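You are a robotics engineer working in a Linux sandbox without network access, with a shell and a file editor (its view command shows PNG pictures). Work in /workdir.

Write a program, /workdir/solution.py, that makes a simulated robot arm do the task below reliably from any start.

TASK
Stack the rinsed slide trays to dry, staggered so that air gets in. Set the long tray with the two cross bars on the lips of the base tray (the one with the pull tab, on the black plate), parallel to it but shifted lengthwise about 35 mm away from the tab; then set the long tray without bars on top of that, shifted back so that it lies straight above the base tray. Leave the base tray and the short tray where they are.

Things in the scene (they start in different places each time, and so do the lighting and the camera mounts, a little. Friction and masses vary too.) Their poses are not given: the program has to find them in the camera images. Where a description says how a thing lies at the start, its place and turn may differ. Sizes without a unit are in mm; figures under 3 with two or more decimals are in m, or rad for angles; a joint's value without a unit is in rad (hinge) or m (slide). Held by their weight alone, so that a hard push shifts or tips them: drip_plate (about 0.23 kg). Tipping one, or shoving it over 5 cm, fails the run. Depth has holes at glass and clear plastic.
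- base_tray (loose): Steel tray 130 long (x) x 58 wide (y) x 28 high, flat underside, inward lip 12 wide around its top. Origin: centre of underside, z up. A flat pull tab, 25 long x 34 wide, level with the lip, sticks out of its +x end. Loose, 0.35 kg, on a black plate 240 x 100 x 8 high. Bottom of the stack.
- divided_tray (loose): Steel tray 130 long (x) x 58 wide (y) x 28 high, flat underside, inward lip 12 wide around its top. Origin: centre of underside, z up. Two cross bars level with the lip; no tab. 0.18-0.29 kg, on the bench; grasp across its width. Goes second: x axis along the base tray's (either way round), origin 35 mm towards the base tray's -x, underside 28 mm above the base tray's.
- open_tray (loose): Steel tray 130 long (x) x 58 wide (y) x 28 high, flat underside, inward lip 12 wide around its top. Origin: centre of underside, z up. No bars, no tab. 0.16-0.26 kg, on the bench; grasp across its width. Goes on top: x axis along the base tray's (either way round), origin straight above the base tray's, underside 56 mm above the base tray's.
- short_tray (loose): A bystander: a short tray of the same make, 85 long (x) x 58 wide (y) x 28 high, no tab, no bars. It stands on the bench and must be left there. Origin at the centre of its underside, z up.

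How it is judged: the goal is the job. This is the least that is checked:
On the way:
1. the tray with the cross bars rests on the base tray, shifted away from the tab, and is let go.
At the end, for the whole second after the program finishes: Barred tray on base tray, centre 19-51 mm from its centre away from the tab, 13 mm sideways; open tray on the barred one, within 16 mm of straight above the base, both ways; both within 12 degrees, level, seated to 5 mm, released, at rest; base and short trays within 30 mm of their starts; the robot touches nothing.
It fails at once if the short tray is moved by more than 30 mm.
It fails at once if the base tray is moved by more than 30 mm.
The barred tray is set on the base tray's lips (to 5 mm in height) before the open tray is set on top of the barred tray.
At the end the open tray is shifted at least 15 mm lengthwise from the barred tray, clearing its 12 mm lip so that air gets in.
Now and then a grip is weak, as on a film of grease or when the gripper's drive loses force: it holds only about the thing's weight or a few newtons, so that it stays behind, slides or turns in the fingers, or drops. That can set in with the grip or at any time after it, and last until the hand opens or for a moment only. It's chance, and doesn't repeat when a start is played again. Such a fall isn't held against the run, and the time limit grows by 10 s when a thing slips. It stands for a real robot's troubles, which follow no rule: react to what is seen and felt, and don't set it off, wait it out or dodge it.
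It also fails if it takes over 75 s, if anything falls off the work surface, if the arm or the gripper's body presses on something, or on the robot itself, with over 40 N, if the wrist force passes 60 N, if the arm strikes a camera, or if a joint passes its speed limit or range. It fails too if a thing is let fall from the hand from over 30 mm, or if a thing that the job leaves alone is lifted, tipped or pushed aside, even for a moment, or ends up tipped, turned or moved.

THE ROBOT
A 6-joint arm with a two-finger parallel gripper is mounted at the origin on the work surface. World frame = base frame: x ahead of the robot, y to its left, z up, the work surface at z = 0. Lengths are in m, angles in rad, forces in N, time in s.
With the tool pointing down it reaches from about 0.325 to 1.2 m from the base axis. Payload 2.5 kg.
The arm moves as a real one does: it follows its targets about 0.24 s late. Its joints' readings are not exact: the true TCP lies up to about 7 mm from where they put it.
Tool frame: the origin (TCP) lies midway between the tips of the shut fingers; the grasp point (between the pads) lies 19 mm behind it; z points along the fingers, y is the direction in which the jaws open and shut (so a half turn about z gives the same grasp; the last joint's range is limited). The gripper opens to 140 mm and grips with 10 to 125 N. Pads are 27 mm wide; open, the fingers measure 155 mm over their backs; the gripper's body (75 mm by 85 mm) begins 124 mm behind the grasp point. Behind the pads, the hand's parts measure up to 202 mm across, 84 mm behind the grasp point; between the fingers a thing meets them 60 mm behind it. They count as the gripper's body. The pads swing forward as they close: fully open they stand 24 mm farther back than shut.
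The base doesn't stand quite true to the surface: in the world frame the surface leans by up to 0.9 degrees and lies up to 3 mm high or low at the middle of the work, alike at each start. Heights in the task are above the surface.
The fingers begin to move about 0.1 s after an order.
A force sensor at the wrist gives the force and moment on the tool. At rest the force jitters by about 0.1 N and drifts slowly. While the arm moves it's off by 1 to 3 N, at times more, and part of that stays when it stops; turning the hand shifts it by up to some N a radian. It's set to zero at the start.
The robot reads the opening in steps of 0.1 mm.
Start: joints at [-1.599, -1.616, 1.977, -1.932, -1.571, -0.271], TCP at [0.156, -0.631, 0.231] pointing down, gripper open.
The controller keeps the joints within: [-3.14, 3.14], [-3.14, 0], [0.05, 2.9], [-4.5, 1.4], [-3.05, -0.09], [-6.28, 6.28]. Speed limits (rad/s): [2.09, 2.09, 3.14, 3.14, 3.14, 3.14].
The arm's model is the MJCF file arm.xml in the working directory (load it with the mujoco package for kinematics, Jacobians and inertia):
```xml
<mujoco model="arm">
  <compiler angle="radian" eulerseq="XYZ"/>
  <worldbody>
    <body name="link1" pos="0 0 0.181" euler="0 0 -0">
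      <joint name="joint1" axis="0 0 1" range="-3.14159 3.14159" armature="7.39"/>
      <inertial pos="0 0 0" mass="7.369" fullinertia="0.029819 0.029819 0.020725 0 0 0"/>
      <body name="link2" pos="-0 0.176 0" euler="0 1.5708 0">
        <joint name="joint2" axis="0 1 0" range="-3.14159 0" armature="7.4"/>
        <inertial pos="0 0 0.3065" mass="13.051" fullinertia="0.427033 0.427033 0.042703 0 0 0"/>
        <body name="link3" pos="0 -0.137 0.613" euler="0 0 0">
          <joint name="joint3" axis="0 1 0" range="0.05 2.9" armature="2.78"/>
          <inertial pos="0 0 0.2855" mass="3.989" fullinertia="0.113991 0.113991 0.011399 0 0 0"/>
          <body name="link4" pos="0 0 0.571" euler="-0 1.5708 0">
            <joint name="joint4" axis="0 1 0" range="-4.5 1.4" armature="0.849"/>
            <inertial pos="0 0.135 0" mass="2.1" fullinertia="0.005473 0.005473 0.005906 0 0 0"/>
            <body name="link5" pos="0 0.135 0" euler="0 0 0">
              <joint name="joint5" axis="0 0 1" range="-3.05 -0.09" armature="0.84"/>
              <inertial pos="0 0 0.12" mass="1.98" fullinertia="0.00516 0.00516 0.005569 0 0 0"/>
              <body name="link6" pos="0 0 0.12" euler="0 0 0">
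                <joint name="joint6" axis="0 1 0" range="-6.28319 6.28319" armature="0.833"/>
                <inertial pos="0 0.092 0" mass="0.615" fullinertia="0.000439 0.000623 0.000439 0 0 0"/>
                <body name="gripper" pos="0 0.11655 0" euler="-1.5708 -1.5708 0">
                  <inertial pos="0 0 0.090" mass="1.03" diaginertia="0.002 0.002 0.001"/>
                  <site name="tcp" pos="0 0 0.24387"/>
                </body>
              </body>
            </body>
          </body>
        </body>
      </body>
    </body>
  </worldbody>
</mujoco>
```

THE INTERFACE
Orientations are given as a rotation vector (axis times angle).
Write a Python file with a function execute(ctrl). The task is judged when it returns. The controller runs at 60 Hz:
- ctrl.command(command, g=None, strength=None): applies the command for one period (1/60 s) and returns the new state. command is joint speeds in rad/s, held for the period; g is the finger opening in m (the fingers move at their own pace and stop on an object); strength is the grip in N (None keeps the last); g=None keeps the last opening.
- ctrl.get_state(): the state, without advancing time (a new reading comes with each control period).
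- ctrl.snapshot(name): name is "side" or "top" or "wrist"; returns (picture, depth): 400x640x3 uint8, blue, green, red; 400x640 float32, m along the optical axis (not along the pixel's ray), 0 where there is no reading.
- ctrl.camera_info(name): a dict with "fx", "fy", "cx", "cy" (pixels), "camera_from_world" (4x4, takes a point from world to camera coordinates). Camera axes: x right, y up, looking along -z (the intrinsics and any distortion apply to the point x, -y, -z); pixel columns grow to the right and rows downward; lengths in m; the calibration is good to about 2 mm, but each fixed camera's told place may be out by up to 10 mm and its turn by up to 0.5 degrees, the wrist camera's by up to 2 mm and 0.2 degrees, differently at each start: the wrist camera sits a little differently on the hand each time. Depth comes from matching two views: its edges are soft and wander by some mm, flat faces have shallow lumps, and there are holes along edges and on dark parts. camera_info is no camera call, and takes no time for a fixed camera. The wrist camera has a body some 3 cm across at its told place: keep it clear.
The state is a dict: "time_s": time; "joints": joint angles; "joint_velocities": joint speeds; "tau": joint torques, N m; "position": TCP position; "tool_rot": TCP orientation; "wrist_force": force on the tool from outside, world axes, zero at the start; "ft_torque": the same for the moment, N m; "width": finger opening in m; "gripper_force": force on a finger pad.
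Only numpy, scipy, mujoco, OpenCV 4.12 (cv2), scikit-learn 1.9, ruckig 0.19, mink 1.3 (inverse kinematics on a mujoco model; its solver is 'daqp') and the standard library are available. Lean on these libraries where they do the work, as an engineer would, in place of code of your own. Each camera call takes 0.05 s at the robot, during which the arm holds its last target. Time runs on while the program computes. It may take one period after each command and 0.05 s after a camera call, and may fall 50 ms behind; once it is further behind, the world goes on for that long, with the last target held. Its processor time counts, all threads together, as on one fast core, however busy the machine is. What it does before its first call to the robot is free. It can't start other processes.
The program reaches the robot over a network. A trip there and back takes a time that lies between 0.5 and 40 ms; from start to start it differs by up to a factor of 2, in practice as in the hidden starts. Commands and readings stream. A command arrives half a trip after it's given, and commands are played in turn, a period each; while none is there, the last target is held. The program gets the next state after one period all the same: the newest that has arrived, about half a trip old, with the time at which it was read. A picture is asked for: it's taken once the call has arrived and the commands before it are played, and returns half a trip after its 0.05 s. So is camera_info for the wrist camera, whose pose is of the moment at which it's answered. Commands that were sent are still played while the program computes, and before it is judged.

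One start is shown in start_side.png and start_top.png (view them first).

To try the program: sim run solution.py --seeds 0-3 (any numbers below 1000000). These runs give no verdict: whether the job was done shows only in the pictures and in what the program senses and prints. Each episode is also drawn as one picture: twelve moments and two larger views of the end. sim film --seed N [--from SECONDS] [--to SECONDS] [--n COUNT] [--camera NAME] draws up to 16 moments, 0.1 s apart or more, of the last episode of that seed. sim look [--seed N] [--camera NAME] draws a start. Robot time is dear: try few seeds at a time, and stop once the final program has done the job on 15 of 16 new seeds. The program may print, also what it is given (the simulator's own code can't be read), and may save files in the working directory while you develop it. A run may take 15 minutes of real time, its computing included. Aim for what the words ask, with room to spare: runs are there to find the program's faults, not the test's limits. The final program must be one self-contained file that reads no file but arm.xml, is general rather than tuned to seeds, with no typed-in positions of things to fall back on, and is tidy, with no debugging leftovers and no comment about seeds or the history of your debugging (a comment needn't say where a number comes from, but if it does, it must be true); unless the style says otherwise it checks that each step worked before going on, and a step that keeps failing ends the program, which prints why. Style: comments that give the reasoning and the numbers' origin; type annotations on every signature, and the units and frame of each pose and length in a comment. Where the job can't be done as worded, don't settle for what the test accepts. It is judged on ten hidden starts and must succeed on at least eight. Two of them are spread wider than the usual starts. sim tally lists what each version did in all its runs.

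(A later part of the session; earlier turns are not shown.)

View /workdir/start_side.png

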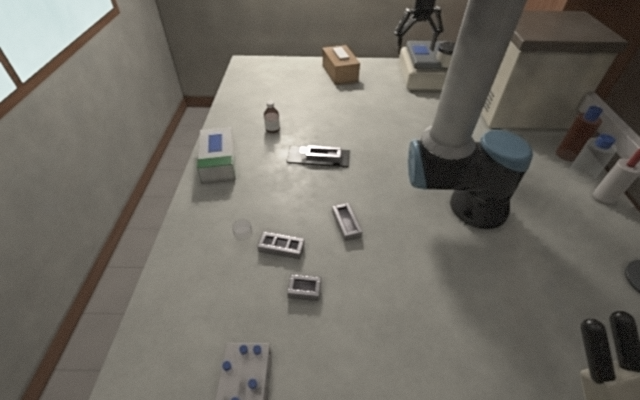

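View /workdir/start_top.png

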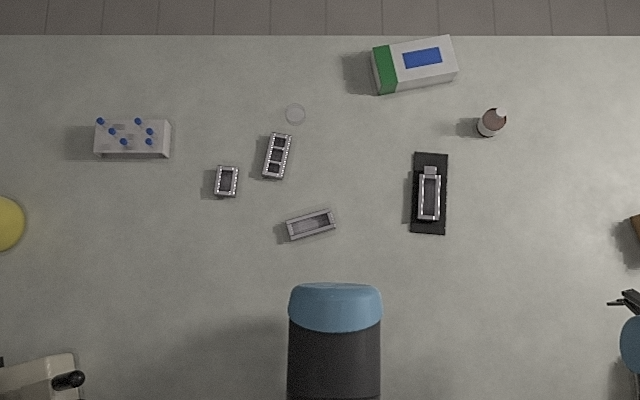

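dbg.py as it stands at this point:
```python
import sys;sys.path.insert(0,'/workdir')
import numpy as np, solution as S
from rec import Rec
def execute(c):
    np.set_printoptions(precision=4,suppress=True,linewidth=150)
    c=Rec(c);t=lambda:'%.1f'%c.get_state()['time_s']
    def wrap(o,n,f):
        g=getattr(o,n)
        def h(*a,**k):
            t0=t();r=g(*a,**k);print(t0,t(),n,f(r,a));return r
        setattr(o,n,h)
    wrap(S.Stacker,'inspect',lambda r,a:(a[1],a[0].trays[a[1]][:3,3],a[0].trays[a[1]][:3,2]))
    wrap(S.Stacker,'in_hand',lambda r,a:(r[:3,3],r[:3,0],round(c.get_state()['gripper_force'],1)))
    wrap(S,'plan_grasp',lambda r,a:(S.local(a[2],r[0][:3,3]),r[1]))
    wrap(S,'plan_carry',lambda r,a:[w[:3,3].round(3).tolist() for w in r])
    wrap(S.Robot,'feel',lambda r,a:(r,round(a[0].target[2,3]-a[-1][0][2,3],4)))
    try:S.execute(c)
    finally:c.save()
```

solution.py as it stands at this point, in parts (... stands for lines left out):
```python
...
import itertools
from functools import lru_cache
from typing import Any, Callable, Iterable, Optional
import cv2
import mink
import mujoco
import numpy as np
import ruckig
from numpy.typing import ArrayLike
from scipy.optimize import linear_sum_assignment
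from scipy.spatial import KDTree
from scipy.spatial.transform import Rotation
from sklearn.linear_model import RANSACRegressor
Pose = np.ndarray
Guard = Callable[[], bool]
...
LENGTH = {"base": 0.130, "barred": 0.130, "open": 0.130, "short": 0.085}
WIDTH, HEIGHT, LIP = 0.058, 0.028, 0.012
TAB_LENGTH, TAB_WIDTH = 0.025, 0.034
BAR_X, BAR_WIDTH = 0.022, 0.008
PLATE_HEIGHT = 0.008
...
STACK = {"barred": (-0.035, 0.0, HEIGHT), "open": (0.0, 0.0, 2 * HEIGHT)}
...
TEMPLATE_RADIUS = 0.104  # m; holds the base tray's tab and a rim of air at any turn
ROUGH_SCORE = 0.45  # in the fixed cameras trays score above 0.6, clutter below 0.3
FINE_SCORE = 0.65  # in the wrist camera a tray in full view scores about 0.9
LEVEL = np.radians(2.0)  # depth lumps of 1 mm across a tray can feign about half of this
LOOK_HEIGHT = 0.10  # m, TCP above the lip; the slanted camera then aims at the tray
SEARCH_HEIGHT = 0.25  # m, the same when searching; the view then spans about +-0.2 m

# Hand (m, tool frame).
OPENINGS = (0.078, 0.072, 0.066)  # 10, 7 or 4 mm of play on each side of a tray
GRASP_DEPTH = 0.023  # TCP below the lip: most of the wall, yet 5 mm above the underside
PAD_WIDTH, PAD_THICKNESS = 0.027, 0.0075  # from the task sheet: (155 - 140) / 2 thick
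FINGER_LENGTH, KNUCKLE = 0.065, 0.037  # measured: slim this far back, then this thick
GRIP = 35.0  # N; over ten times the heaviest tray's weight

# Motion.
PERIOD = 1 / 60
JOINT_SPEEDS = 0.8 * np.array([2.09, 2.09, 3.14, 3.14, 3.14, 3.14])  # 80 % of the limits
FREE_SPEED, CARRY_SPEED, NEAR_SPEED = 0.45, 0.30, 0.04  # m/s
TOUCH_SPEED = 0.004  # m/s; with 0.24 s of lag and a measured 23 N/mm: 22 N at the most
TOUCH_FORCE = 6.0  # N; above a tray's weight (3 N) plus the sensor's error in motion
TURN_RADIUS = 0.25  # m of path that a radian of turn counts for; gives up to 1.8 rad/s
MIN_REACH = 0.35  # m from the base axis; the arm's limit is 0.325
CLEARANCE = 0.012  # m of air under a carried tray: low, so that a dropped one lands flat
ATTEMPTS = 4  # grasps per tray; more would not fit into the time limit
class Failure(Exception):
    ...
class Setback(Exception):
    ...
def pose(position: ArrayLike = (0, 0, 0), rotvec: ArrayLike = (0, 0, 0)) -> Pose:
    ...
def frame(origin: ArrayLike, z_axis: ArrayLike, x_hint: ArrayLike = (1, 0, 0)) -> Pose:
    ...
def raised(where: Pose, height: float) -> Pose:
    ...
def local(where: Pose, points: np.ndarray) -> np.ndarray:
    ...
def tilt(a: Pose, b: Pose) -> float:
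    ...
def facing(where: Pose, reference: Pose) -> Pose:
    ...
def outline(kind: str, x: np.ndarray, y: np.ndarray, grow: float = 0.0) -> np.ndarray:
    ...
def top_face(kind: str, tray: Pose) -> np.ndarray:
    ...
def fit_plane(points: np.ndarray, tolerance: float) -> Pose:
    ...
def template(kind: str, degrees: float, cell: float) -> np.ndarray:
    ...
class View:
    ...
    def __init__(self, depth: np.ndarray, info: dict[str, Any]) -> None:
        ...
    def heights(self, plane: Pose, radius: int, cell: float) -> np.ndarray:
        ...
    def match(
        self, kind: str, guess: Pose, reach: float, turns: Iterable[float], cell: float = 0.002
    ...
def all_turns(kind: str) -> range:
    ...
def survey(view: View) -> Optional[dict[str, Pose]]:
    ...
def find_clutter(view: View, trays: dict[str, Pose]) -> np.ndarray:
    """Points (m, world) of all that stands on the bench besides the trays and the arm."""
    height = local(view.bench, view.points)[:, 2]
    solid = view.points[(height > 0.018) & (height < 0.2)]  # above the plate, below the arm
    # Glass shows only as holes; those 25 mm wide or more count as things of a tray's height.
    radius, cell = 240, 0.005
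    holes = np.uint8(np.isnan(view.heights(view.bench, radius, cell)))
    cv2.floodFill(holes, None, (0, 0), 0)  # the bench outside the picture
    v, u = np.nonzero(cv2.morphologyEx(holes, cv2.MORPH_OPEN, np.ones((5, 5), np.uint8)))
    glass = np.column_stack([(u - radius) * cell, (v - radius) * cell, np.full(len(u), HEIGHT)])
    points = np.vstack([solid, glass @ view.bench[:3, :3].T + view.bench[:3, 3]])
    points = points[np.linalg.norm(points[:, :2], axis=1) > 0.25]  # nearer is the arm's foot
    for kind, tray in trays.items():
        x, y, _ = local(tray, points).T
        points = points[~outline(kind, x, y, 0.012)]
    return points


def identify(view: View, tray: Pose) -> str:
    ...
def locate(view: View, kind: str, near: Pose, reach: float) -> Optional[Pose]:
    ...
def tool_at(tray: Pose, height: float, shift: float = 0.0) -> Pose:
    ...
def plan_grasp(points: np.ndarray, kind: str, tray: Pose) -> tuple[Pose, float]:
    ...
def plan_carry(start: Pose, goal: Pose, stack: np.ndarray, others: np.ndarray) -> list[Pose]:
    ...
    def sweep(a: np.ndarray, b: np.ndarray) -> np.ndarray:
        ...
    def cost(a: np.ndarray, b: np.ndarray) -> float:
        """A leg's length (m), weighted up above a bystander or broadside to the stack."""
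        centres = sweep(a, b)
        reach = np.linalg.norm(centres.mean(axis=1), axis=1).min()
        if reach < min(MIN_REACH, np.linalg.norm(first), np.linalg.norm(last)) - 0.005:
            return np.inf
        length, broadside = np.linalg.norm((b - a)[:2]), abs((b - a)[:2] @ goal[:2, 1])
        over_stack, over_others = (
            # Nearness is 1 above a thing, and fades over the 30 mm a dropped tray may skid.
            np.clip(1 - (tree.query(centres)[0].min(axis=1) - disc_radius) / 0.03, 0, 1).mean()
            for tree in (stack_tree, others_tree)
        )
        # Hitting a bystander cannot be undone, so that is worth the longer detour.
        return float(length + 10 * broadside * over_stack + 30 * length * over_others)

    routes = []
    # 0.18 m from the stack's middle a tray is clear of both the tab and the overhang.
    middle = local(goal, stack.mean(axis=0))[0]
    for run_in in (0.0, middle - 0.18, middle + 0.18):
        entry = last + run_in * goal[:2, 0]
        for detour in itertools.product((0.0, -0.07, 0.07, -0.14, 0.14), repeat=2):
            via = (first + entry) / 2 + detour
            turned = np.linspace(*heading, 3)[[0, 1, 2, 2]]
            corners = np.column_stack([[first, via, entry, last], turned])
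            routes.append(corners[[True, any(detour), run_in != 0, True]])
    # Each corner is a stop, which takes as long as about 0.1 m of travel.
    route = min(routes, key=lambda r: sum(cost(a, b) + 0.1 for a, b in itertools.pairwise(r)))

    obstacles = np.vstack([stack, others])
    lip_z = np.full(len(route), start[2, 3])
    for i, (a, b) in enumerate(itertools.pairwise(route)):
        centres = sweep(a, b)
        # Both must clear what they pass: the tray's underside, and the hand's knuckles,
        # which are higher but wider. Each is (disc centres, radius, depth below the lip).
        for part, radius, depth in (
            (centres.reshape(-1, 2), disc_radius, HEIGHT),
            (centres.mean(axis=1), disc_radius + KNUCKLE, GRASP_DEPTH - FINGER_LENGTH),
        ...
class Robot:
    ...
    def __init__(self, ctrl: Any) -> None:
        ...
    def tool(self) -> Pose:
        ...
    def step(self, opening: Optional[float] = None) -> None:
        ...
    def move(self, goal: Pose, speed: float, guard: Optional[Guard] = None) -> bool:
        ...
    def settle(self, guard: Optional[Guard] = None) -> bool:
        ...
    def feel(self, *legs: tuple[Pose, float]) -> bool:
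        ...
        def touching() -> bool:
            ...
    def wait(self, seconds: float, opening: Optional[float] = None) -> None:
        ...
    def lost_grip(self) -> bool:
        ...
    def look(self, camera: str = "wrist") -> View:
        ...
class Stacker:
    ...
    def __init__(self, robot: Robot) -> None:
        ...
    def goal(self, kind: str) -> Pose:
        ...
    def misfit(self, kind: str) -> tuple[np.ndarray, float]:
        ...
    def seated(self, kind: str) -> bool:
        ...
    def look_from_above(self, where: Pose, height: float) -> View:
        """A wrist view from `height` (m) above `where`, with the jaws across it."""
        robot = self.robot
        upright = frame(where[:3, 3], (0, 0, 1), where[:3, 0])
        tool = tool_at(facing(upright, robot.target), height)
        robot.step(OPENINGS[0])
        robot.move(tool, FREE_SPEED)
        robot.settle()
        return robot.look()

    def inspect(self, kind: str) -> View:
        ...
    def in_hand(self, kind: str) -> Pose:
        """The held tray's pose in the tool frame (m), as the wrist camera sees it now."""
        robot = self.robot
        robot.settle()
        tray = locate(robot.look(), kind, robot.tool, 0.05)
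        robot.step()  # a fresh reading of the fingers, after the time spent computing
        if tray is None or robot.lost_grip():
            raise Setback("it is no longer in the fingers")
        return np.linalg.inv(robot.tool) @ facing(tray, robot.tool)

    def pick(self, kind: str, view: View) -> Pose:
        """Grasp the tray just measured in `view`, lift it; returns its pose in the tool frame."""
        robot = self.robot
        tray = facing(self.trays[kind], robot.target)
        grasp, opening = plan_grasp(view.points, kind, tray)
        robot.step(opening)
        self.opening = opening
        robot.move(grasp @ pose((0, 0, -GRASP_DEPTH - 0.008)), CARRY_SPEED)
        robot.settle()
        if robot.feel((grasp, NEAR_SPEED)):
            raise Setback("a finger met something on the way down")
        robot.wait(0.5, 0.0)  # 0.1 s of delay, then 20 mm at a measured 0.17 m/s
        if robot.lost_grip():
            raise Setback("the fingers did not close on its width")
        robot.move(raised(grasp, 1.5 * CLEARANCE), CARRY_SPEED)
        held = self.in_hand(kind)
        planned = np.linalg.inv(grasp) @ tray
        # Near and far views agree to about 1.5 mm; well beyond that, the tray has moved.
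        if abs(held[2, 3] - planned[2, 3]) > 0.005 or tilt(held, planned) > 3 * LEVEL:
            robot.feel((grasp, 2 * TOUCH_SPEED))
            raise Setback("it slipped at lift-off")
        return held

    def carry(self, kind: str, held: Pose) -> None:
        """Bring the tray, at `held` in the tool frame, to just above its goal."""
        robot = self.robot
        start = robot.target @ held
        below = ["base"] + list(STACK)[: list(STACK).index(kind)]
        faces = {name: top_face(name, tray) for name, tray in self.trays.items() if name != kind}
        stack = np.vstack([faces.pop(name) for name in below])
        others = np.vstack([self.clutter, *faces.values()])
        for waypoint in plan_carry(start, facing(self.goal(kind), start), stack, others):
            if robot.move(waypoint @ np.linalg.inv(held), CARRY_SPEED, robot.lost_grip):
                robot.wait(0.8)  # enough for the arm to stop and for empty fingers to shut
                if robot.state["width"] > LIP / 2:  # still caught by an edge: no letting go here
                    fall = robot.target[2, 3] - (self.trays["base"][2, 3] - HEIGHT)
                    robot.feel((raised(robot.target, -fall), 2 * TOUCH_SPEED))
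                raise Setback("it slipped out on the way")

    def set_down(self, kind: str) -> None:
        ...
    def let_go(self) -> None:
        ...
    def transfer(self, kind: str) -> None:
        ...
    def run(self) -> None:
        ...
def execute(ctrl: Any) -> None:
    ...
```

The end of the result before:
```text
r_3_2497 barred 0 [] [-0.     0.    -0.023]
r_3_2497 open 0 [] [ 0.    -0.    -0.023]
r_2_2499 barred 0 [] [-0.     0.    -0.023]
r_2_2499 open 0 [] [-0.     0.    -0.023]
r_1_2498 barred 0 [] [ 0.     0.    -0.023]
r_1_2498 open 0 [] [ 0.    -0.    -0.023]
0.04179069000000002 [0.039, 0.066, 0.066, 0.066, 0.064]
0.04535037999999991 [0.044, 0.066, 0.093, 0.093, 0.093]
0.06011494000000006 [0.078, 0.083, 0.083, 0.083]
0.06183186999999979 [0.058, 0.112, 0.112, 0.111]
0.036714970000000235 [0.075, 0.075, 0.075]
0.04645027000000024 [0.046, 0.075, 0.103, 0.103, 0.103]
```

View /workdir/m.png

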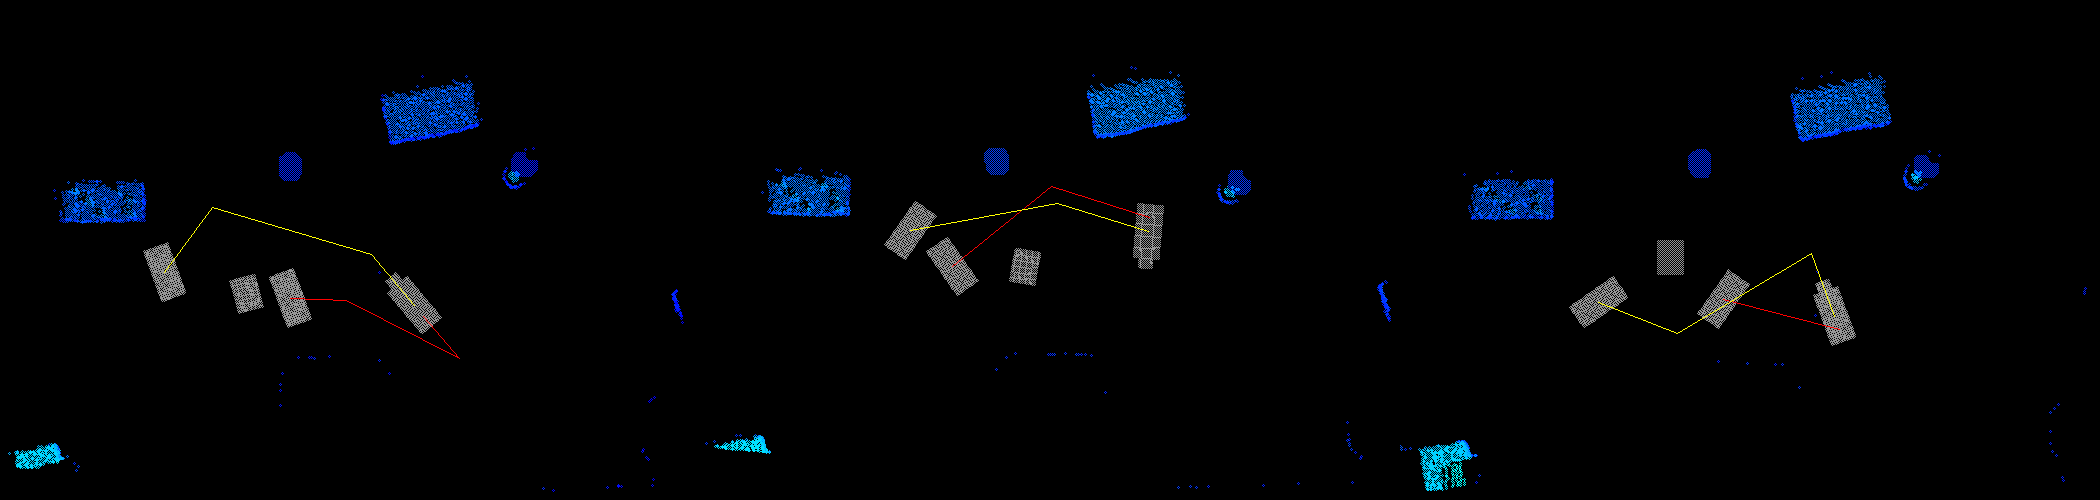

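```bash
cd /workdir; python - <<'E'
s=open('solution.py').read()
def rep(a,b):
    global s
    assert s.count(a)==1,a
    s=s.replace(a,b)
rep('''        points = points[~outline(kind, x, y, 0.012)]
    return points
''','''        points = points[~outline(kind, x, y, 0.012)]
    # Points lie about 6 mm apart; one without company is a stray reading.
    return points[KDTree(points).query_ball_point(points, 0.012, return_length=True) > 4]
''')
rep('''        length, broadside = np.linalg.norm((b - a)[:2]), abs((b - a)[:2] @ goal[:2, 1])
''','''        length = np.linalg.norm((b - a)[:2])
        broadside = abs((b - a)[:2] @ goal[:2, 1]) > LIP
''')
rep("float(length + 10 * broadside * over_stack + 30 * length * over_others)","float(length * (1 + 10 * broadside * over_stack + 30 * over_others))")
rep('''    # 0.18 m from the stack's middle a tray is clear of both the tab and the overhang.''','''    # 0.19 m from the stack's middle a tray is 30 mm clear of the tab and the overhang.''')
rep("middle - 0.18, middle + 0.18","middle - 0.19, middle + 0.19")
open('solution.py','w').write(s)
E
sim run dbg.py --seeds 4-9 > o.txt; grep -v -E "inspect|plan_grasp \(array\(\[ ?-?0\. +, +-?0\. +, -0.023\]\), 0.078|feel \(False" o.txt
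```

```text
seed 4: ran (34.33 s, 2.49 s of it while the program computed)
  peaks (forces smoothed over 0.04 s; joint_speed as a share of its limit): {'wrist_N': 9.16, 'joint_speed': 0.78}
  printed:
    9.0 9.5 in_hand (array([-0.0011,  0.0008, -0.0222]), array([ 1.    , -0.    ,  0.0001]), 36.7)
    9.5 9.6 plan_carry [[0.644, 0.156, 0.044], [0.39, 0.18, 0.044], [0.416, -0.076, 0.072], [0.543, -0.151, 0.072], [0.543, -0.151, 0.072]]
    13.2 13.8 in_hand (array([-0.0003,  0.001 , -0.0224]), array([1.    , 0.    , 0.0004]), 36.7)
    14.0 16.0 feel (True, np.float64(0.0049))
    23.1 23.8 in_hand (array([ 0.0001,  0.001 , -0.0223]), array([1.    , 0.    , 0.0002]), 36.1)
    23.8 23.9 plan_carry [[0.597, -0.028, 0.043], [0.358, 0.093, 0.043], [0.399, -0.066, 0.1], [0.573, -0.169, 0.1], [0.573, -0.169, 0.1]]
    27.4 28.1 in_hand (array([-0.0004,  0.001 , -0.0225]), array([ 1.    , -0.0087,  0.0001]), 36.1)
    28.6 30.6 feel (True, np.float64(0.0048))
    barred tray seated at try 1: [ 0.5 -1.   0.2] mm (along, across, up) and 0.0 degrees from its goal
    open tray seated at try 1: [ 0.7 -1.   0.2] mm (along, across, up) and 0.5 degrees from its goal
    saved r_4_5689
seed 5: ran (35.09 s, 2.58 s of it while the program computed)
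  peaks (forces smoothed over 0.04 s; joint_speed as a share of its limit): {'wrist_N': 9.34, 'joint_speed': 0.41}
  printed:
    9.1 9.7 in_hand (array([-0.0008,  0.0011, -0.0224]), array([ 1.    , -0.    , -0.0003]), 36.6)
    9.7 9.8 plan_carry [[0.594, 0.131, 0.045], [0.467, -0.189, 0.045], [0.481, -0.229, 0.073], [0.628, -0.226, 0.073], [0.628, -0.226, 0.073]]
    13.0 13.5 in_hand (array([-0.0003,  0.0011, -0.0225]), array([ 1.    , -0.    ,  0.0001]), 36.6)
    13.7 15.7 feel (True, np.float64(0.0048))
    23.8 24.4 in_hand (array([ 0.0012,  0.0012, -0.0224]), array([ 1.    , -0.    , -0.0003]), 36.6)
    24.4 24.4 plan_carry [[0.426, 0.304, 0.045], [0.373, -0.103, 0.045], [0.46, -0.229, 0.101], [0.663, -0.226, 0.101], [0.663, -0.226, 0.101]]
    28.5 29.1 in_hand (array([ 0.0006,  0.0011, -0.0225]), array([ 1.    , -0.    , -0.0003]), 36.6)
    29.3 31.4 feel (True, np.float64(0.0049))
    barred tray seated at try 1: [-0.5 -2.1  0.1] mm (along, across, up) and 0.0 degrees from its goal
    open tray seated at try 1: [-0.4 -1.1  0.2] mm (along, across, up) and 0.0 degrees from its goal
    saved r_5_5688
seed 6: ran (36.12 s, 2.55 s of it while the program computed)
  peaks (forces smoothed over 0.04 s; joint_speed as a share of its limit): {'wrist_N': 9.94, 'joint_speed': 0.59}
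  printed:
    9.2 9.8 in_hand (array([ 0.0001,  0.0008, -0.0222]), array([ 1., -0.,  0.]), 35.4)
    9.8 9.9 plan_carry [[0.479, 0.218, 0.047], [0.357, -0.098, 0.047], [0.376, -0.134, 0.076], [0.524, -0.141, 0.076], [0.524, -0.141, 0.076]]
    13.3 13.8 in_hand (array([-0.0004,  0.001 , -0.0223]), array([ 1.    , -0.0087, -0.0004]), 35.4)
    14.3 16.5 feel (True, np.float64(0.0046))
    24.6 25.2 in_hand (array([ 0.    ,  0.0017, -0.0221]), array([ 1.    , -0.0087,  0.0005]), 36.5)
    25.2 25.3 plan_carry [[0.507, 0.449, 0.049], [0.361, 0.158, 0.049], [0.356, -0.132, 0.104], [0.559, -0.143, 0.104], [0.559, -0.143, 0.104]]
    29.5 30.1 in_hand (array([-0.0004,  0.0011, -0.0223]), array([ 1.    , -0.0088,  0.0002]), 36.5)
    30.4 32.4 feel (True, np.float64(0.0047))
    barred tray seated at try 1: [-0.4 -2.   0.1] mm (along, across, up) and 0.5 degrees from its goal
    open tray seated at try 1: [ 0.6 -1.   0.1] mm (along, across, up) and 0.5 degrees from its goal
    saved r_6_5687
seed 7: ran (41.02 s, 2.65 s of it while the program computed)
  peaks (forces smoothed over 0.04 s; joint_speed as a share of its limit): {'wrist_N': 19.17, 'joint_speed': 0.74}
  printed:
    8.8 9.4 in_hand (array([ 0.0011,  0.0002, -0.0223]), array([ 1.    , -0.    ,  0.0004]), 37.0)
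    9.4 9.4 plan_carry [[0.565, 0.128, 0.046], [0.623, 0.052, 0.075], [0.541, -0.164, 0.075], [0.541, -0.164, 0.074]]
    11.8 12.4 in_hand (array([ 0.001 , -0.0004, -0.0225]), array([ 1.    , -0.0012,  0.0001]), 37.0)
    12.6 14.7 feel (True, np.float64(0.0047))
    23.2 s, open tray: it is no longer in the fingers
    30.7 31.4 in_hand (array([-0.0002, -0.0002, -0.0223]), array([1.    , 0.    , 0.0004]), 36.3)
    31.4 31.4 plan_carry [[0.454, 0.281, 0.047], [0.653, 0.051, 0.103], [0.573, -0.18, 0.103], [0.573, -0.18, 0.103]]
    34.3 35.1 in_hand (array([ 0.    , -0.0001, -0.0225]), array([ 1.    ,  0.0006, -0.0004]), 36.3)
    35.2 37.3 feel (True, np.float64(0.0047))
    barred tray seated at try 1: [ 0.3 -2.4  0.1] mm (along, across, up) and 0.1 degrees from its goal
    open tray seated at try 2: [ 0.2 -2.2  0.1] mm (along, across, up) and 0.0 degrees from its goal
    saved r_7_5690
seed 8: ran (34.22 s, 2.25 s of it while the program computed)
  peaks (forces smoothed over 0.04 s; joint_speed as a share of its limit): {'wrist_N': 10.59, 'joint_speed': 0.53}
  printed:
    8.6 9.2 in_hand (array([-0.0008,  0.    , -0.0222]), array([ 1.    , -0.    ,  0.0025]), 35.8)
    9.2 9.3 plan_carry [[0.476, 0.055, 0.045], [0.37, -0.235, 0.074], [0.543, -0.245, 0.074], [0.543, -0.245, 0.074]]
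    11.9 12.5 in_hand (array([-0.0013,  0.0001, -0.0223]), array([1.    , 0.0003, 0.0028]), 35.8)
    12.6 14.7 feel (True, np.float64(0.0046))
    22.7 23.4 in_hand (array([-0.0009, -0.0002, -0.0221]), array([ 1.    , -0.    ,  0.0002]), 35.7)
    23.4 23.4 plan_carry [[0.473, 0.251, 0.047], [0.355, -0.129, 0.047], [0.376, -0.23, 0.102], [0.578, -0.248, 0.102], [0.578, -0.248, 0.102]]
    27.3 27.9 in_hand (array([-0.0014,  0.0001, -0.0177]), array([ 1.    , -0.    ,  0.0002]), 44.2)
    28.5 30.5 feel (True, np.float64(0.0047))
    barred tray seated at try 1: [ 0.5 -2.   0.1] mm (along, across, up) and 0.0 degrees from its goal
    open tray seated at try 1: [ 0.5 -2.   0.3] mm (along, across, up) and 0.5 degrees from its goal
    saved r_8_7430
seed 9: ran (36.83 s, 2.38 s of it while the program computed)
  peaks (forces smoothed over 0.04 s; joint_speed as a share of its limit): {'wrist_N': 9.3, 'joint_speed': 0.65}
  printed:
    9.5 10.1 in_hand (array([ 0.0018,  0.0013, -0.0225]), array([ 1.    , -0.    ,  0.0019]), 37.5)
    10.1 10.1 plan_carry [[0.57, 0.368, 0.07], [0.649, 0.007, 0.07], [0.728, -0.214, 0.073], [0.503, -0.27, 0.073], [0.503, -0.27, 0.073]]
    14.5 15.1 in_hand (array([ 0.0016,  0.002 , -0.0227]), array([ 1.    , -0.0087,  0.0013]), 37.4)
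    15.6 17.6 feel (True, np.float64(0.0048))
    25.6 26.2 in_hand (array([-0.    ,  0.0018, -0.0225]), array([ 1.    , -0.0087, -0.0005]), 35.8)
    26.2 26.3 plan_carry [[0.486, 0.265, 0.046], [0.737, -0.117, 0.073], [0.708, -0.219, 0.101], [0.537, -0.262, 0.101], [0.537, -0.262, 0.101]]
    30.4 31.0 in_hand (array([-0.0006,  0.002 , -0.0227]), array([ 1.    , -0.0087, -0.0005]), 35.8)
    31.2 33.2 feel (True, np.float64(0.005))
    barred tray seated at try 1: [-0.3 -1.2 -0.2] mm (along, across, up) and 0.5 degrees from its goal
    open tray seated at try 1: [-0.5 -1.1  0.1] mm (along, across, up) and 0.5 degrees from its goal
    saved r_9_7433
seed 4 drawn, picture: /workdir/pics/film_11_4.png
seed 5 drawn, picture: /workdir/pics/film_11_5.png
seed 6 drawn, picture: /workdir/pics/film_11_6.png
seed 7 drawn, picture: /workdir/pics/film_11_7.png
seed 8 drawn, picture: /workdir/pics/film_11_8.png
seed 9 drawn, picture: /workdir/pics/film_11_9.png
6 run
```

```bash
cd /workdir; cat > lg.py <<'E'
import pickle,sys,numpy as np
np.set_printoptions(precision=4,suppress=True,linewidth=150)
log,sn=pickle.load(open(f'data/{sys.argv[1]}.pkl','rb'));a,b,k=map(float,sys.argv[2:5])
for i,(v,g,s) in enumerate(log):
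    if a<s['time_s']<b and i%k==0:print('%.2f'%s['time_s'],s['position'],s['wrist_force'].round(1),g,'%.4f %.1f'%(s['width'],s['gripper_force']))
print([(i,round(x[4]['time_s'],1)) for i,x in enumerate(sn)])
E
python lg.py r_7_5690 21.5 24.2 5; python lg.py r_8_7430 23.3 27.5 6; sed -n '/seed 7: /,/saved/p' o.txt | tail -18; sim film --seed 7 --from 21.5 --to 24 --n 8 --camera wrist
```

```text
21.51 [0.4566 0.2803 0.0082] [-0.1 -0.7  0.1] 0.078 0.0780 0.0
21.59 [0.4567 0.2803 0.0074] [-0.  -0.8 -0.5] 0.078 0.0780 0.0
21.68 [0.4567 0.2803 0.007 ] [ 0.3 -0.9  0.1] 0.078 0.0780 0.0
21.76 [0.4567 0.2803 0.0068] [ 0.1 -0.7 -0.2] 0.0 0.0780 0.0
21.84 [0.4567 0.2803 0.0067] [ 0.2 -0.8 -0.2] 0.0 0.0680 0.0
21.93 [0.4571 0.2804 0.0069] [ 0.5 -1.   3. ] 0.0 0.0564 36.7
22.01 [0.457  0.2804 0.0069] [ 0.1 -0.8  4.6] 0.0 0.0564 36.7
22.09 [0.457  0.2804 0.0069] [ 0.7 -0.6  2.9] 0.0 0.0564 36.6
22.18 [0.4569 0.2803 0.0067] [ 0.1 -0.6 -1.1] 0.0 0.0576 11.5
22.26 [0.4568 0.2803 0.0067] [ 0.5 -0.5  0.5] 0.0 0.0577 7.1
22.34 [0.4568 0.2803 0.0067] [ 0.4 -0.5 -0.8] 0.0 0.0577 6.9
22.43 [0.4566 0.2803 0.0076] [ 1.1 -1.3 -0.9] 0.0 0.0577 6.8
22.51 [0.4565 0.2802 0.011 ] [ 0.1 -1.1 -0.7] 0.0 0.0577 6.3
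22.59 [0.4566 0.2803 0.0158] [-0.1 -1.2  0.2] 0.0 0.0577 5.6
22.68 [0.4568 0.2803 0.0199] [ 0. -1. -0.] 0.0 0.0577 5.0
22.76 [0.4568 0.2803 0.0222] [ 0.3 -0.8 -0.5] 0.0 0.0575 6.7
22.84 [0.4568 0.2803 0.0234] [ 0.6 -0.6 -0.1] 0.0 0.0573 6.9
22.93 [0.4568 0.2803 0.024 ] [ 0.4 -0.7 -0.5] 0.0 0.0572 6.9
23.16 [0.458  0.2805 0.0254] [ 0.1 -1.7 19.5] 0.0 0.0487 9.8
23.24 [0.4582 0.2807 0.0258] [ 0.5 -0.5 17.3] 0.0 0.0456 8.7
23.32 [0.4582 0.2807 0.0258] [ 0.7 -0.7 16.5] 0.0 0.0456 8.4
23.41 [0.4582 0.2806 0.0258] [ 0.7 -0.7 16.5] 0.0 0.0456 8.4
23.49 [0.4582 0.2806 0.0258] [ 0.5 -0.7 16.4] 0.0 0.0456 8.3
23.57 [0.4582 0.2806 0.0258] [ 0.5 -0.8 16.6] 0.0 0.0456 8.3
23.66 [0.4582 0.2806 0.0258] [ 0.5 -0.7 16.4] 0.0 0.0456 8.3
23.74 [0.4582 0.2806 0.0258] [ 0.6 -0.6 16.4] 0.0 0.0456 8.3
23.82 [0.4582 0.2806 0.0257] [ 0.5 -0.6 16.4] 0.0 0.0456 8.3
23.91 [0.4582 0.2806 0.0258] [ 0.5 -0.8 16.4] 0.0 0.0456 8.3
23.99 [0.4582 0.2806 0.0258] [ 0.6 -0.7 16.3] 0.0 0.0456 8.3
24.07 [0.4582 0.2807 0.0258] [ 0.7 -0.7 16.2] 0.0 0.0456 8.3
24.16 [0.4582 0.2806 0.0258] [ 0.6 -0.5 16.3] 0.0 0.0456 8.3
[(0, 0.1), (1, 3.4), (2, 5.3), (3, 9.2), (4, 12.2), (5, 16.8), (6, 19.1), (7, 23.0), (8, 26.3), (9, 27.2), (10, 31.2), (11, 34.8), (12, 39.4)]
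23.53 [0.4732 0.2502 0.0244] [ 0.8 -0.1 -2.1] 0.0 0.0564 35.7
23.63 [0.4731 0.2502 0.0244] [ 0.6 -0.4 -2.2] 0.0 0.0564 35.7
23.73 [0.4731 0.2502 0.0244] [ 1.1  0.  -2.1] 0.0 0.0564 35.7
23.83 [0.473  0.2497 0.0244] [ 1.4 -0.  -2.5] 0.0 0.0564 35.7
23.93 [0.4719 0.2462 0.0245] [ 1.4  1.1 -1.9] 0.0 0.0564 35.7
24.03 [0.4689 0.2363 0.0245] [ 0.8  0.9 -1.7] 0.0 0.0564 35.7
24.13 [0.4639 0.2187 0.0247] [ 0.7 -0.3 -1.8] 0.0 0.0564 35.7
24.23 [0.457  0.1951 0.0248] [ 1.8  1.6 -2.4] 0.0 0.0564 35.7
24.33 [0.4491 0.1686 0.0249] [ 0.8 -0.3 -1.6] 0.0 0.0564 35.7
24.43 [0.4407 0.1408 0.025 ] [ 1.6  0.9 -2.9] 0.0 0.0564 35.7
24.53 [0.432  0.1124 0.025 ] [ 1.2 -0.5 -2.2] 0.0 0.0564 35.7
24.63 [0.4233 0.0839 0.025 ] [ 1.9  0.9 -2.2] 0.0 0.0564 35.7
24.73 [0.4144 0.0553 0.0249] [ 1.  -1.3 -3.6] 0.0 0.0564 35.7
24.83 [0.4056 0.0268 0.0249] [-0.2 -0.9 -0.1] 0.0 0.0564 35.7
24.93 [ 0.3968 -0.0017  0.0248] [ 1.2  0.6 -1.6] 0.0 0.0564 35.7
25.03 [ 0.3881 -0.0303  0.0248] [ 4.6  1.  -2.8] 0.0 0.0564 35.7
25.13 [ 0.3792 -0.0586  0.0246] [ 2.1 -2.1 -2.5] 0.0 0.0564 35.7
25.23 [ 0.371  -0.0847  0.0246] [ 2.6 -0.1 -1.3] 0.0 0.0564 35.7
25.33 [ 0.3642 -0.1053  0.0245] [ 3.2 -0.9 -2.6] 0.0 0.0564 35.7
25.43 [ 0.3596 -0.1185  0.0245] [ 2.7 -1.4 -1.9] 0.0 0.0571 18.4
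25.53 [ 0.3572 -0.1252  0.0246] [ 1.8  0.3 -3. ] 0.0 0.0557 44.1
25.63 [ 0.3565 -0.1304  0.0258] [ 2.2  1.2 -1.9] 0.0 0.0557 44.1
25.73 [ 0.3577 -0.1392  0.03  ] [ 1.   0.6 -1.5] 0.0 0.0557 44.2
25.83 [ 0.3609 -0.1541  0.038 ] [ 1.9 -0.2 -1.8] 0.0 0.0557 44.2
25.93 [ 0.3655 -0.1742  0.0491] [ 1.6  0.9 -0.8] 0.0 0.0557 44.2
26.03 [ 0.3702 -0.1949  0.0607] [ 6.3 -0.1 -1.2] 0.0 0.0557 44.2
26.13 [ 0.3737 -0.2114  0.0698] [ 2.7  0.3 -1.2] 0.0 0.0557 44.2
26.23 [ 0.3757 -0.2216  0.0754] [ 3.2 -0.3 -1.5] 0.0 0.0557 44.2
26.33 [ 0.377  -0.2265  0.0781] [ 2.6  0.4 -1.8] 0.0 0.0557 44.2
26.43 [ 0.381  -0.2289  0.0792] [ 2.5  0.6 -2.2] 0.0 0.0557 44.2
26.53 [ 0.3912 -0.2309  0.0799] [ 1.3  1.1 -1.5] 0.0 0.0557 44.2
26.63 [ 0.4091 -0.2332  0.0804] [ 2.1  0.5 -2.3] 0.0 0.0557 44.2
26.73 [ 0.4331 -0.2359  0.0809] [ 1.9  0.9 -0.6] 0.0 0.0557 44.2
26.83 [ 0.4604 -0.2387  0.0812] [ 3.5  1.3 -2.6] 0.0 0.0557 44.2
26.93 [ 0.4892 -0.2414  0.0813] [ 1.2  1.4 -1.2] 0.0 0.0557 44.2
27.03 [ 0.5178 -0.2439  0.0813] [ 4.1  0.3 -1.7] 0.0 0.0557 44.2
27.13 [ 0.5427 -0.2459  0.0811] [ 5.7  0.4 -1.4] 0.0 0.0557 44.2
27.23 [ 0.5607 -0.2471  0.0807] [ 4.8 -0.2 -1.9] 0.0 0.0557 44.2
27.33 [ 0.5708 -0.2476  0.0804] [ 4.6  0.6 -2.2] 0.0 0.0557 44.2
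27.43 [ 0.5755 -0.2477  0.0801] [ 3.3  0.9 -2.1] 0.0 0.0557 44.2
[(0, 0.1), (1, 3.2), (2, 5.1), (3, 9.1), (4, 12.3), (5, 16.9), (6, 19.3), (7, 23.2), (8, 27.7), (9, 32.7)]
    12.6 14.7 feel (True, np.float64(0.0047))
    15.6 16.9 inspect ('barred', array([ 0.5406, -0.1663,  0.0626]), array([0.0001, 0.0017, 1.    ]))
    16.9 19.2 inspect ('open', array([0.4565, 0.2802, 0.0296]), array([-0.0099, -0.0043,  0.9999]))
    19.2 19.2 plan_grasp (array([-0.   , -0.   , -0.023]), 0.078)
    20.4 21.7 feel (False, np.float64(0.0))
    23.2 s, open tray: it is no longer in the fingers
    25.1 26.4 inspect ('open', array([0.4536, 0.2808, 0.0296]), array([-0.0098, -0.0039,  0.9999]))
    26.4 27.3 inspect ('open', array([0.4536, 0.2808, 0.0294]), array([-0.0101, -0.004 ,  0.9999]))
    27.3 27.3 plan_grasp (array([ 0.   , -0.   , -0.023]), 0.078)
    28.6 29.8 feel (False, np.float64(0.0))
    30.7 31.4 in_hand (array([-0.0002, -0.0002, -0.0223]), array([1.    , 0.    , 0.0004]), 36.3)
    31.4 31.4 plan_carry [[0.454, 0.281, 0.047], [0.653, 0.051, 0.103], [0.573, -0.18, 0.103], [0.573, -0.18, 0.103]]
    34.3 35.1 in_hand (array([ 0.    , -0.0001, -0.0225]), array([ 1.    ,  0.0006, -0.0004]), 36.3)
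    35.2 37.3 feel (True, np.float64(0.0047))
    38.2 39.6 inspect ('open', array([ 0.572 , -0.1816,  0.0906]), array([0.    , 0.0019, 1.    ]))
    barred tray seated at try 1: [ 0.3 -2.4  0.1] mm (along, across, up) and 0.1 degrees from its goal
    open tray seated at try 2: [ 0.2 -2.2  0.1] mm (along, across, up) and 0.0 degrees from its goal
    saved r_7_5690
picture: /workdir/pics/part_0_7.png
```

View /workdir/pics/part_0_7.png

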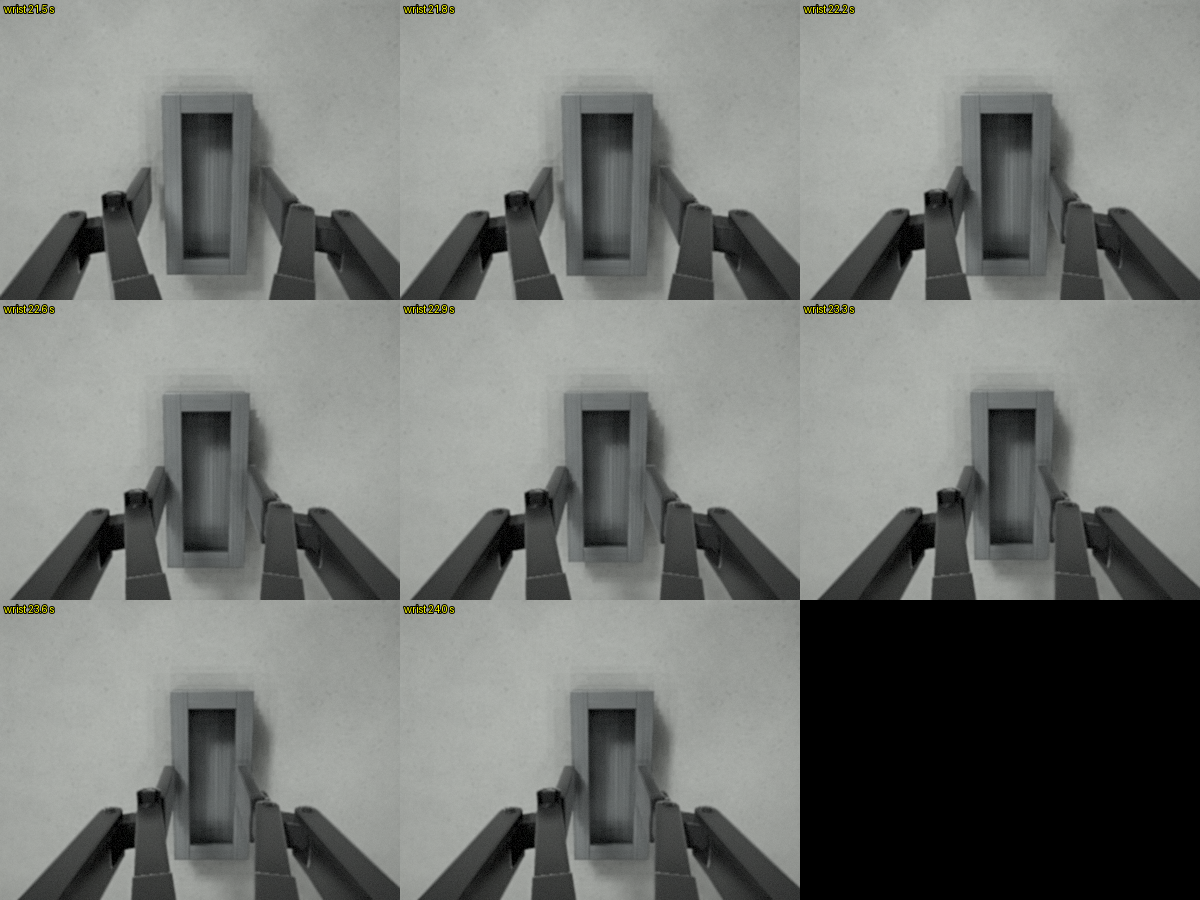

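```bash
cd /workdir; python - <<'E'
s=open('solution.py').read()
def rep(a,b):
    global s
    assert s.count(a)==1,a
    s=s.replace(a,b)
rep('''GRIP = 35.0''','''# Ordered fully shut, fingers that slid off a tray would swing forward and jam on its lip.
CLOSED = WIDTH - 0.009
GRIP = 35.0''')
rep("robot.wait(0.5, 0.0)  # 0.1 s of delay, then 20 mm at a measured 0.17 m/s","robot.wait(0.5, CLOSED)  # measured: the grip is at full force within 0.25 s")
rep("        robot.move(raised(grasp, 1.5 * CLEARANCE), CARRY_SPEED)\n","        robot.move(raised(grasp, CLEARANCE), CARRY_SPEED)\n")
rep('''        if abs(held[2, 3] - planned[2, 3]) > 0.005 or tilt(held, planned) > 3 * LEVEL:
            robot.feel((grasp, 2 * TOUCH_SPEED))
            raise Setback("it slipped at lift-off")
''','''        slid = held[2, 3] - planned[2, 3]
        moved = abs(slid) > 0.005 or tilt(held, planned) > 3 * LEVEL
        if moved or robot.state["gripper_force"] < GRIP / 2:
            robot.feel((raised(grasp, slid), TOUCH_SPEED))  # put it back before letting go
            raise Setback("the grip was weak at lift-off")
''')
rep('''                robot.wait(0.8)  # enough for the arm to stop and for empty fingers to shut
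                if robot.state["width"] > LIP / 2:  # still caught by an edge: no letting go here
''','''                robot.settle()
                if robot.state["gripper_force"] > 1.0:  # N; still caught, so lower it first
''')
rep('''    lip_z = np.full(len(route), start[2, 3])
''','''    # Over half a metre the leaning bench may rise by 8 mm.
    lip_z = np.full(len(route), start[2, 3] + 0.008)
''')
open('solution.py','w').write(s)
E
cat > inj.py <<'E'
import sys;sys.path.insert(0,'/workdir')
import numpy as np, solution as S, dbg
D={'barred':.075,'open':.11}
class Inj:
    def __init__(s,c):s.c=c;s.goal=None;s.n=0;s.done=set()
    def __getattr__(s,n):return getattr(s.c,n)
    def command(s,v,g=None,strength=None):
        if s.goal is not None and np.linalg.norm((s.c.get_state()['position']-s.goal)[:2])<s.d: s.goal=None;s.n=20;print('INJECT')
        if s.n: s.n-=1;g=.066 if s.n else S.CLOSED
        return s.c.command(v,g=g,strength=strength)
def execute(c):
    c=Inj(c);f=S.Stacker.carry
    def carry(self,k,h):
        if k not in c.done:c.done.add(k);c.goal=self.goal(k)[:3,3];c.d=D[k]+.04
        f(self,k,h)
    S.Stacker.carry=carry;dbg.execute(c)
E
sim run inj.py --seeds 8-10 > o.txt; grep -v -E "feel \(False" o.txt
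```

```text
seed 8: ran (57.27 s, 7.02 s of it while the program computed)
  peaks (forces smoothed over 0.04 s; joint_speed as a share of its limit): {'wrist_N': 10.13, 'joint_speed': 0.53}
  printed:
    0.9 3.4 inspect ('base', array([ 0.5773, -0.2477,  0.0342]), array([-0.0008,  0.0041,  1.    ]))
    3.4 5.3 inspect ('barred', array([0.477 , 0.0557, 0.0281]), array([-0.0047,  0.0027,  1.    ]))
    5.3 5.3 plan_grasp (array([ 0.   ,  0.   , -0.023]), 0.078)
    8.7 9.2 in_hand (array([-0.0008,  0.    , -0.0221]), array([ 1.    , -0.    ,  0.0026]), 35.8)
    9.2 9.3 plan_carry [[0.476, 0.056, 0.047], [0.369, -0.234, 0.074], [0.542, -0.245, 0.074], [0.542, -0.245, 0.074]]
    INJECT
    12.4 s, barred tray: it slipped out on the way
    13.3 18.2 inspect ('barred', array([ 0.4385, -0.2341,  0.0327]), array([-0.1087,  0.0083,  0.994 ]))
    18.7 19.3 inspect ('barred', array([ 0.4385, -0.2341,  0.0328]), array([-0.1064,  0.0103,  0.9943]))
    19.3 19.3 plan_grasp (array([-0.   ,  0.   , -0.023]), 0.078)
    22.7 23.3 in_hand (array([-0.0006, -0.0002, -0.022 ]), array([ 1.    , -0.    , -0.0007]), 35.2)
    23.3 23.4 plan_carry [[0.438, -0.234, 0.074], [0.542, -0.245, 0.074], [0.542, -0.245, 0.074]]
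    24.7 25.2 in_hand (array([-0.0004,  0.    , -0.0221]), array([ 1.    ,  0.0005, -0.0006]), 35.2)
    25.3 27.5 feel (True, np.float64(0.0045))
    28.4 29.7 inspect ('barred', array([ 0.5418, -0.2467,  0.0621]), array([-0.0004,  0.004 ,  1.    ]))
    29.7 32.1 inspect ('open', array([0.4736, 0.2501, 0.0295]), array([-0.0072, -0.    ,  1.    ]))
    32.1 32.1 plan_grasp (array([ 0.   ,  0.   , -0.023]), 0.078)
    35.4 36.0 in_hand (array([-0.0009, -0.0002, -0.0222]), array([1.    , 0.    , 0.0003]), 35.7)
    36.0 36.0 plan_carry [[0.473, 0.251, 0.049], [0.354, -0.129, 0.049], [0.375, -0.23, 0.102], [0.577, -0.248, 0.102], [0.577, -0.248, 0.102]]
    INJECT
    40.4 43.0 feel (True, np.float64(0.0572))
    43.0 s, open tray: it slipped out on the way
    Stopped: the open tray is not to be seen right way up
    saved r_10_12461
seed 9: ran (60.53 s, 5.45 s of it while the program computed)
  peaks (forces smoothed over 0.04 s; joint_speed as a share of its limit): {'wrist_N': 20.04, 'joint_speed': 0.65}
  printed:
    1.2 3.8 inspect ('base', array([ 0.5366, -0.2618,  0.0327]), array([-0.0008,  0.0006,  1.    ]))
    3.8 6.3 inspect ('barred', array([0.5708, 0.3654, 0.0295]), array([-0.0114, -0.0032,  0.9999]))
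    6.3 6.3 plan_grasp (array([ 0.   , -0.   , -0.023]), 0.078)
    9.6 10.1 in_hand (array([ 0.0008,  0.0013, -0.0226]), array([ 1.    , -0.    ,  0.0021]), 37.6)
    10.1 10.2 plan_carry [[0.571, 0.367, 0.07], [0.649, 0.006, 0.07], [0.728, -0.214, 0.073], [0.503, -0.27, 0.073], [0.503, -0.27, 0.073]]
    INJECT
    15.2 15.7 feel (True, np.float64(0.046))
    15.7 s, barred tray: it slipped out on the way
    16.6 19.0 inspect ('barred', array([ 0.5458, -0.2596,  0.0606]), array([-0.0006,  0.0007,  1.    ]))
    19.9 20.3 inspect ('barred', array([ 0.5461, -0.2605,  0.0607]), array([-0.0005,  0.0006,  1.    ]))
    20.3 20.3 plan_grasp (array([-0.   ,  0.   , -0.023]), 0.078)
    23.6 24.1 in_hand (array([-0.    ,  0.002 , -0.0225]), array([ 1.    , -0.0088,  0.0001]), 36.6)
    24.1 24.2 plan_carry [[0.546, -0.259, 0.08], [0.503, -0.27, 0.08], [0.503, -0.27, 0.073]]
    25.3 25.8 in_hand (array([-0.0001,  0.002 , -0.0228]), array([ 1.    , -0.0088, -0.0003]), 36.6)
    25.9 27.9 feel (True, np.float64(0.0049))
    28.9 30.2 inspect ('barred', array([ 0.5027, -0.2713,  0.0606]), array([-0.0001,  0.0003,  1.    ]))
    30.2 32.6 inspect ('open', array([0.4882, 0.2644, 0.0285]), array([-0.0086,  0.0002,  1.    ]))
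    32.6 32.6 plan_grasp (array([ 0.   ,  0.   , -0.023]), 0.078)
    35.9 36.5 in_hand (array([-0.    ,  0.0018, -0.0226]), array([ 1.    , -0.0088, -0.0002]), 35.9)
    36.5 36.5 plan_carry [[0.486, 0.265, 0.048], [0.737, -0.117, 0.073], [0.708, -0.219, 0.101], [0.537, -0.262, 0.101], [0.537, -0.262, 0.101]]
    INJECT
    41.0 s, open tray: it slipped out on the way
    41.9 47.0 inspect ('open', array([ 0.7002, -0.2304,  0.0253]), array([-0.0028,  0.0008,  1.    ]))
    47.5 48.2 inspect ('open', array([ 0.7002, -0.2304,  0.0258]), array([-0.0027,  0.0008,  1.    ]))
    48.2 48.2 plan_grasp (array([ 0.   , -0.   , -0.023]), 0.078)
    51.4 52.0 in_hand (array([-0.0001,  0.0019, -0.0222]), array([1.    , 0.0085, 0.0001]), 36.3)
    52.0 52.0 plan_carry [[0.7, -0.228, 0.101], [0.537, -0.262, 0.101], [0.537, -0.262, 0.101]]
    53.6 54.2 in_hand (array([-0.0005,  0.002 , -0.0224]), array([ 1.    , -0.0086, -0.0002]), 36.3)
    54.8 56.8 feel (True, np.float64(0.005))
    57.7 59.1 inspect ('open', array([ 0.5355, -0.2632,  0.0888]), array([-0.0003,  0.0006,  1.    ]))
    barred tray seated at try 2: [-0.1 -1.  -0.1] mm (along, across, up) and 0.5 degrees from its goal
    open tray seated at try 2: [-1.4 -1.1  0. ] mm (along, across, up) and 0.5 degrees from its goal
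    saved r_11_12462
seed 10: ran (66.23 s, 5.94 s of it while the program computed)
  peaks (forces smoothed over 0.04 s; joint_speed as a share of its limit): {'wrist_N': 24.89, 'joint_speed': 0.43}
  printed:
    1.0 3.3 inspect ('base', array([ 0.5151, -0.3204,  0.0321]), array([-0.0013,  0.0002,  1.    ]))
    3.3 5.4 inspect ('barred', array([0.4825, 0.0682, 0.027 ]), array([-0.0069, -0.0001,  1.    ]))
    5.4 5.4 plan_grasp (array([ 0.   ,  0.   , -0.023]), 0.078)
    8.7 9.3 in_hand (array([-0.0009, -0.0011, -0.0108]), array([ 1.    , -0.    ,  0.0007]), 18.5)
    9.4 s, barred tray: the grip was weak at lift-off
    10.3 11.7 inspect ('barred', array([0.4824, 0.0682, 0.0271]), array([-0.0069, -0.0002,  1.    ]))
    11.8 12.7 inspect ('barred', array([0.4833, 0.0687, 0.0269]), array([-0.0069, -0.0002,  1.    ]))
    12.7 12.7 plan_grasp (array([ 0.   , -0.   , -0.023]), 0.078)
    16.0 16.6 in_hand (array([-0.0009, -0.0012, -0.0221]), array([ 1.    , -0.0087, -0.0006]), 36.5)
    16.6 16.6 plan_carry [[0.484, 0.07, 0.046], [0.371, -0.138, 0.072], [0.538, -0.347, 0.072], [0.538, -0.347, 0.072]]
    INJECT
    19.9 20.5 feel (True, np.float64(0.0467))
    20.5 s, barred tray: it slipped out on the way
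    21.4 23.9 inspect ('barred', array([ 0.5103, -0.3128,  0.0601]), array([-0.0012,  0.0003,  1.    ]))
    24.6 24.8 inspect ('barred', array([ 0.5103, -0.3128,  0.0602]), array([-0.0014,  0.0004,  1.    ]))
    24.8 24.8 plan_grasp (array([-0.   , -0.   , -0.023]), 0.078)
    28.1 28.7 in_hand (array([-0.0009, -0.001 , -0.0219]), array([ 1.    , -0.    , -0.0001]), 36.6)
    28.7 28.7 plan_carry [[0.511, -0.311, 0.079], [0.538, -0.347, 0.079], [0.538, -0.347, 0.072]]
    29.8 30.3 in_hand (array([-0.0011, -0.001 , -0.0222]), array([ 1.    ,  0.0088, -0.0008]), 36.6)
    30.8 32.9 feel (True, np.float64(0.0045))
    33.9 35.3 inspect ('barred', array([ 0.5372, -0.3479,  0.0602]), array([-0.0012,  0.0004,  1.    ]))
    35.3 37.9 inspect ('open', array([0.5499, 0.2693, 0.0288]), array([-0.0107, -0.0018,  0.9999]))
    37.9 37.9 plan_grasp (array([ 0.   ,  0.   , -0.023]), 0.078)
    41.2 41.7 in_hand (array([-0.    , -0.0003, -0.0219]), array([ 1.    , -0.0087,  0.0006]), 37.2)
    41.7 41.8 plan_carry [[0.55, 0.269, 0.048], [0.615, 0.182, 0.072], [0.4, -0.186, 0.1], [0.515, -0.32, 0.1], [0.515, -0.32, 0.1]]
    INJECT
    46.0 s, open tray: it slipped out on the way
    47.0 52.0 inspect ('open', array([ 0.4053, -0.1964,  0.0288]), array([-0.0467,  0.0477,  0.9978]))
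    52.6 53.2 inspect ('open', array([ 0.4053, -0.1964,  0.029 ]), array([-0.047 ,  0.0469,  0.9978]))
    53.2 53.2 plan_grasp (array([-0.   , -0.   , -0.023]), 0.078)
    56.6 57.3 in_hand (array([-0.0015, -0.0011, -0.0221]), array([ 1.    , -0.    ,  0.0006]), 35.2)
    57.3 57.3 plan_carry [[0.405, -0.195, 0.1], [0.515, -0.32, 0.1], [0.515, -0.32, 0.1]]
    59.0 59.6 in_hand (array([-0.0014, -0.001 , -0.0222]), array([1.    , 0.0001, 0.0001]), 35.2)
    59.7 62.4 feel (True, np.float64(0.0026))
    63.3 64.7 inspect ('open', array([ 0.5146, -0.3215,  0.0883]), array([-0.001 ,  0.0002,  1.    ]))
    barred tray seated at try 3: [-0.3  1.   0.1] mm (along, across, up) and 0.0 degrees from its goal
    open tray seated at try 2: [-0.6  1.   0.2] mm (along, across, up) and 0.0 degrees from its goal
    saved r_12_12460
seed 8 drawn, picture: /workdir/pics/film_14_8.png
seed 9 drawn, picture: /workdir/pics/film_14_9.png
seed 10 drawn, picture: /workdir/pics/film_14_10.png
3 run
```

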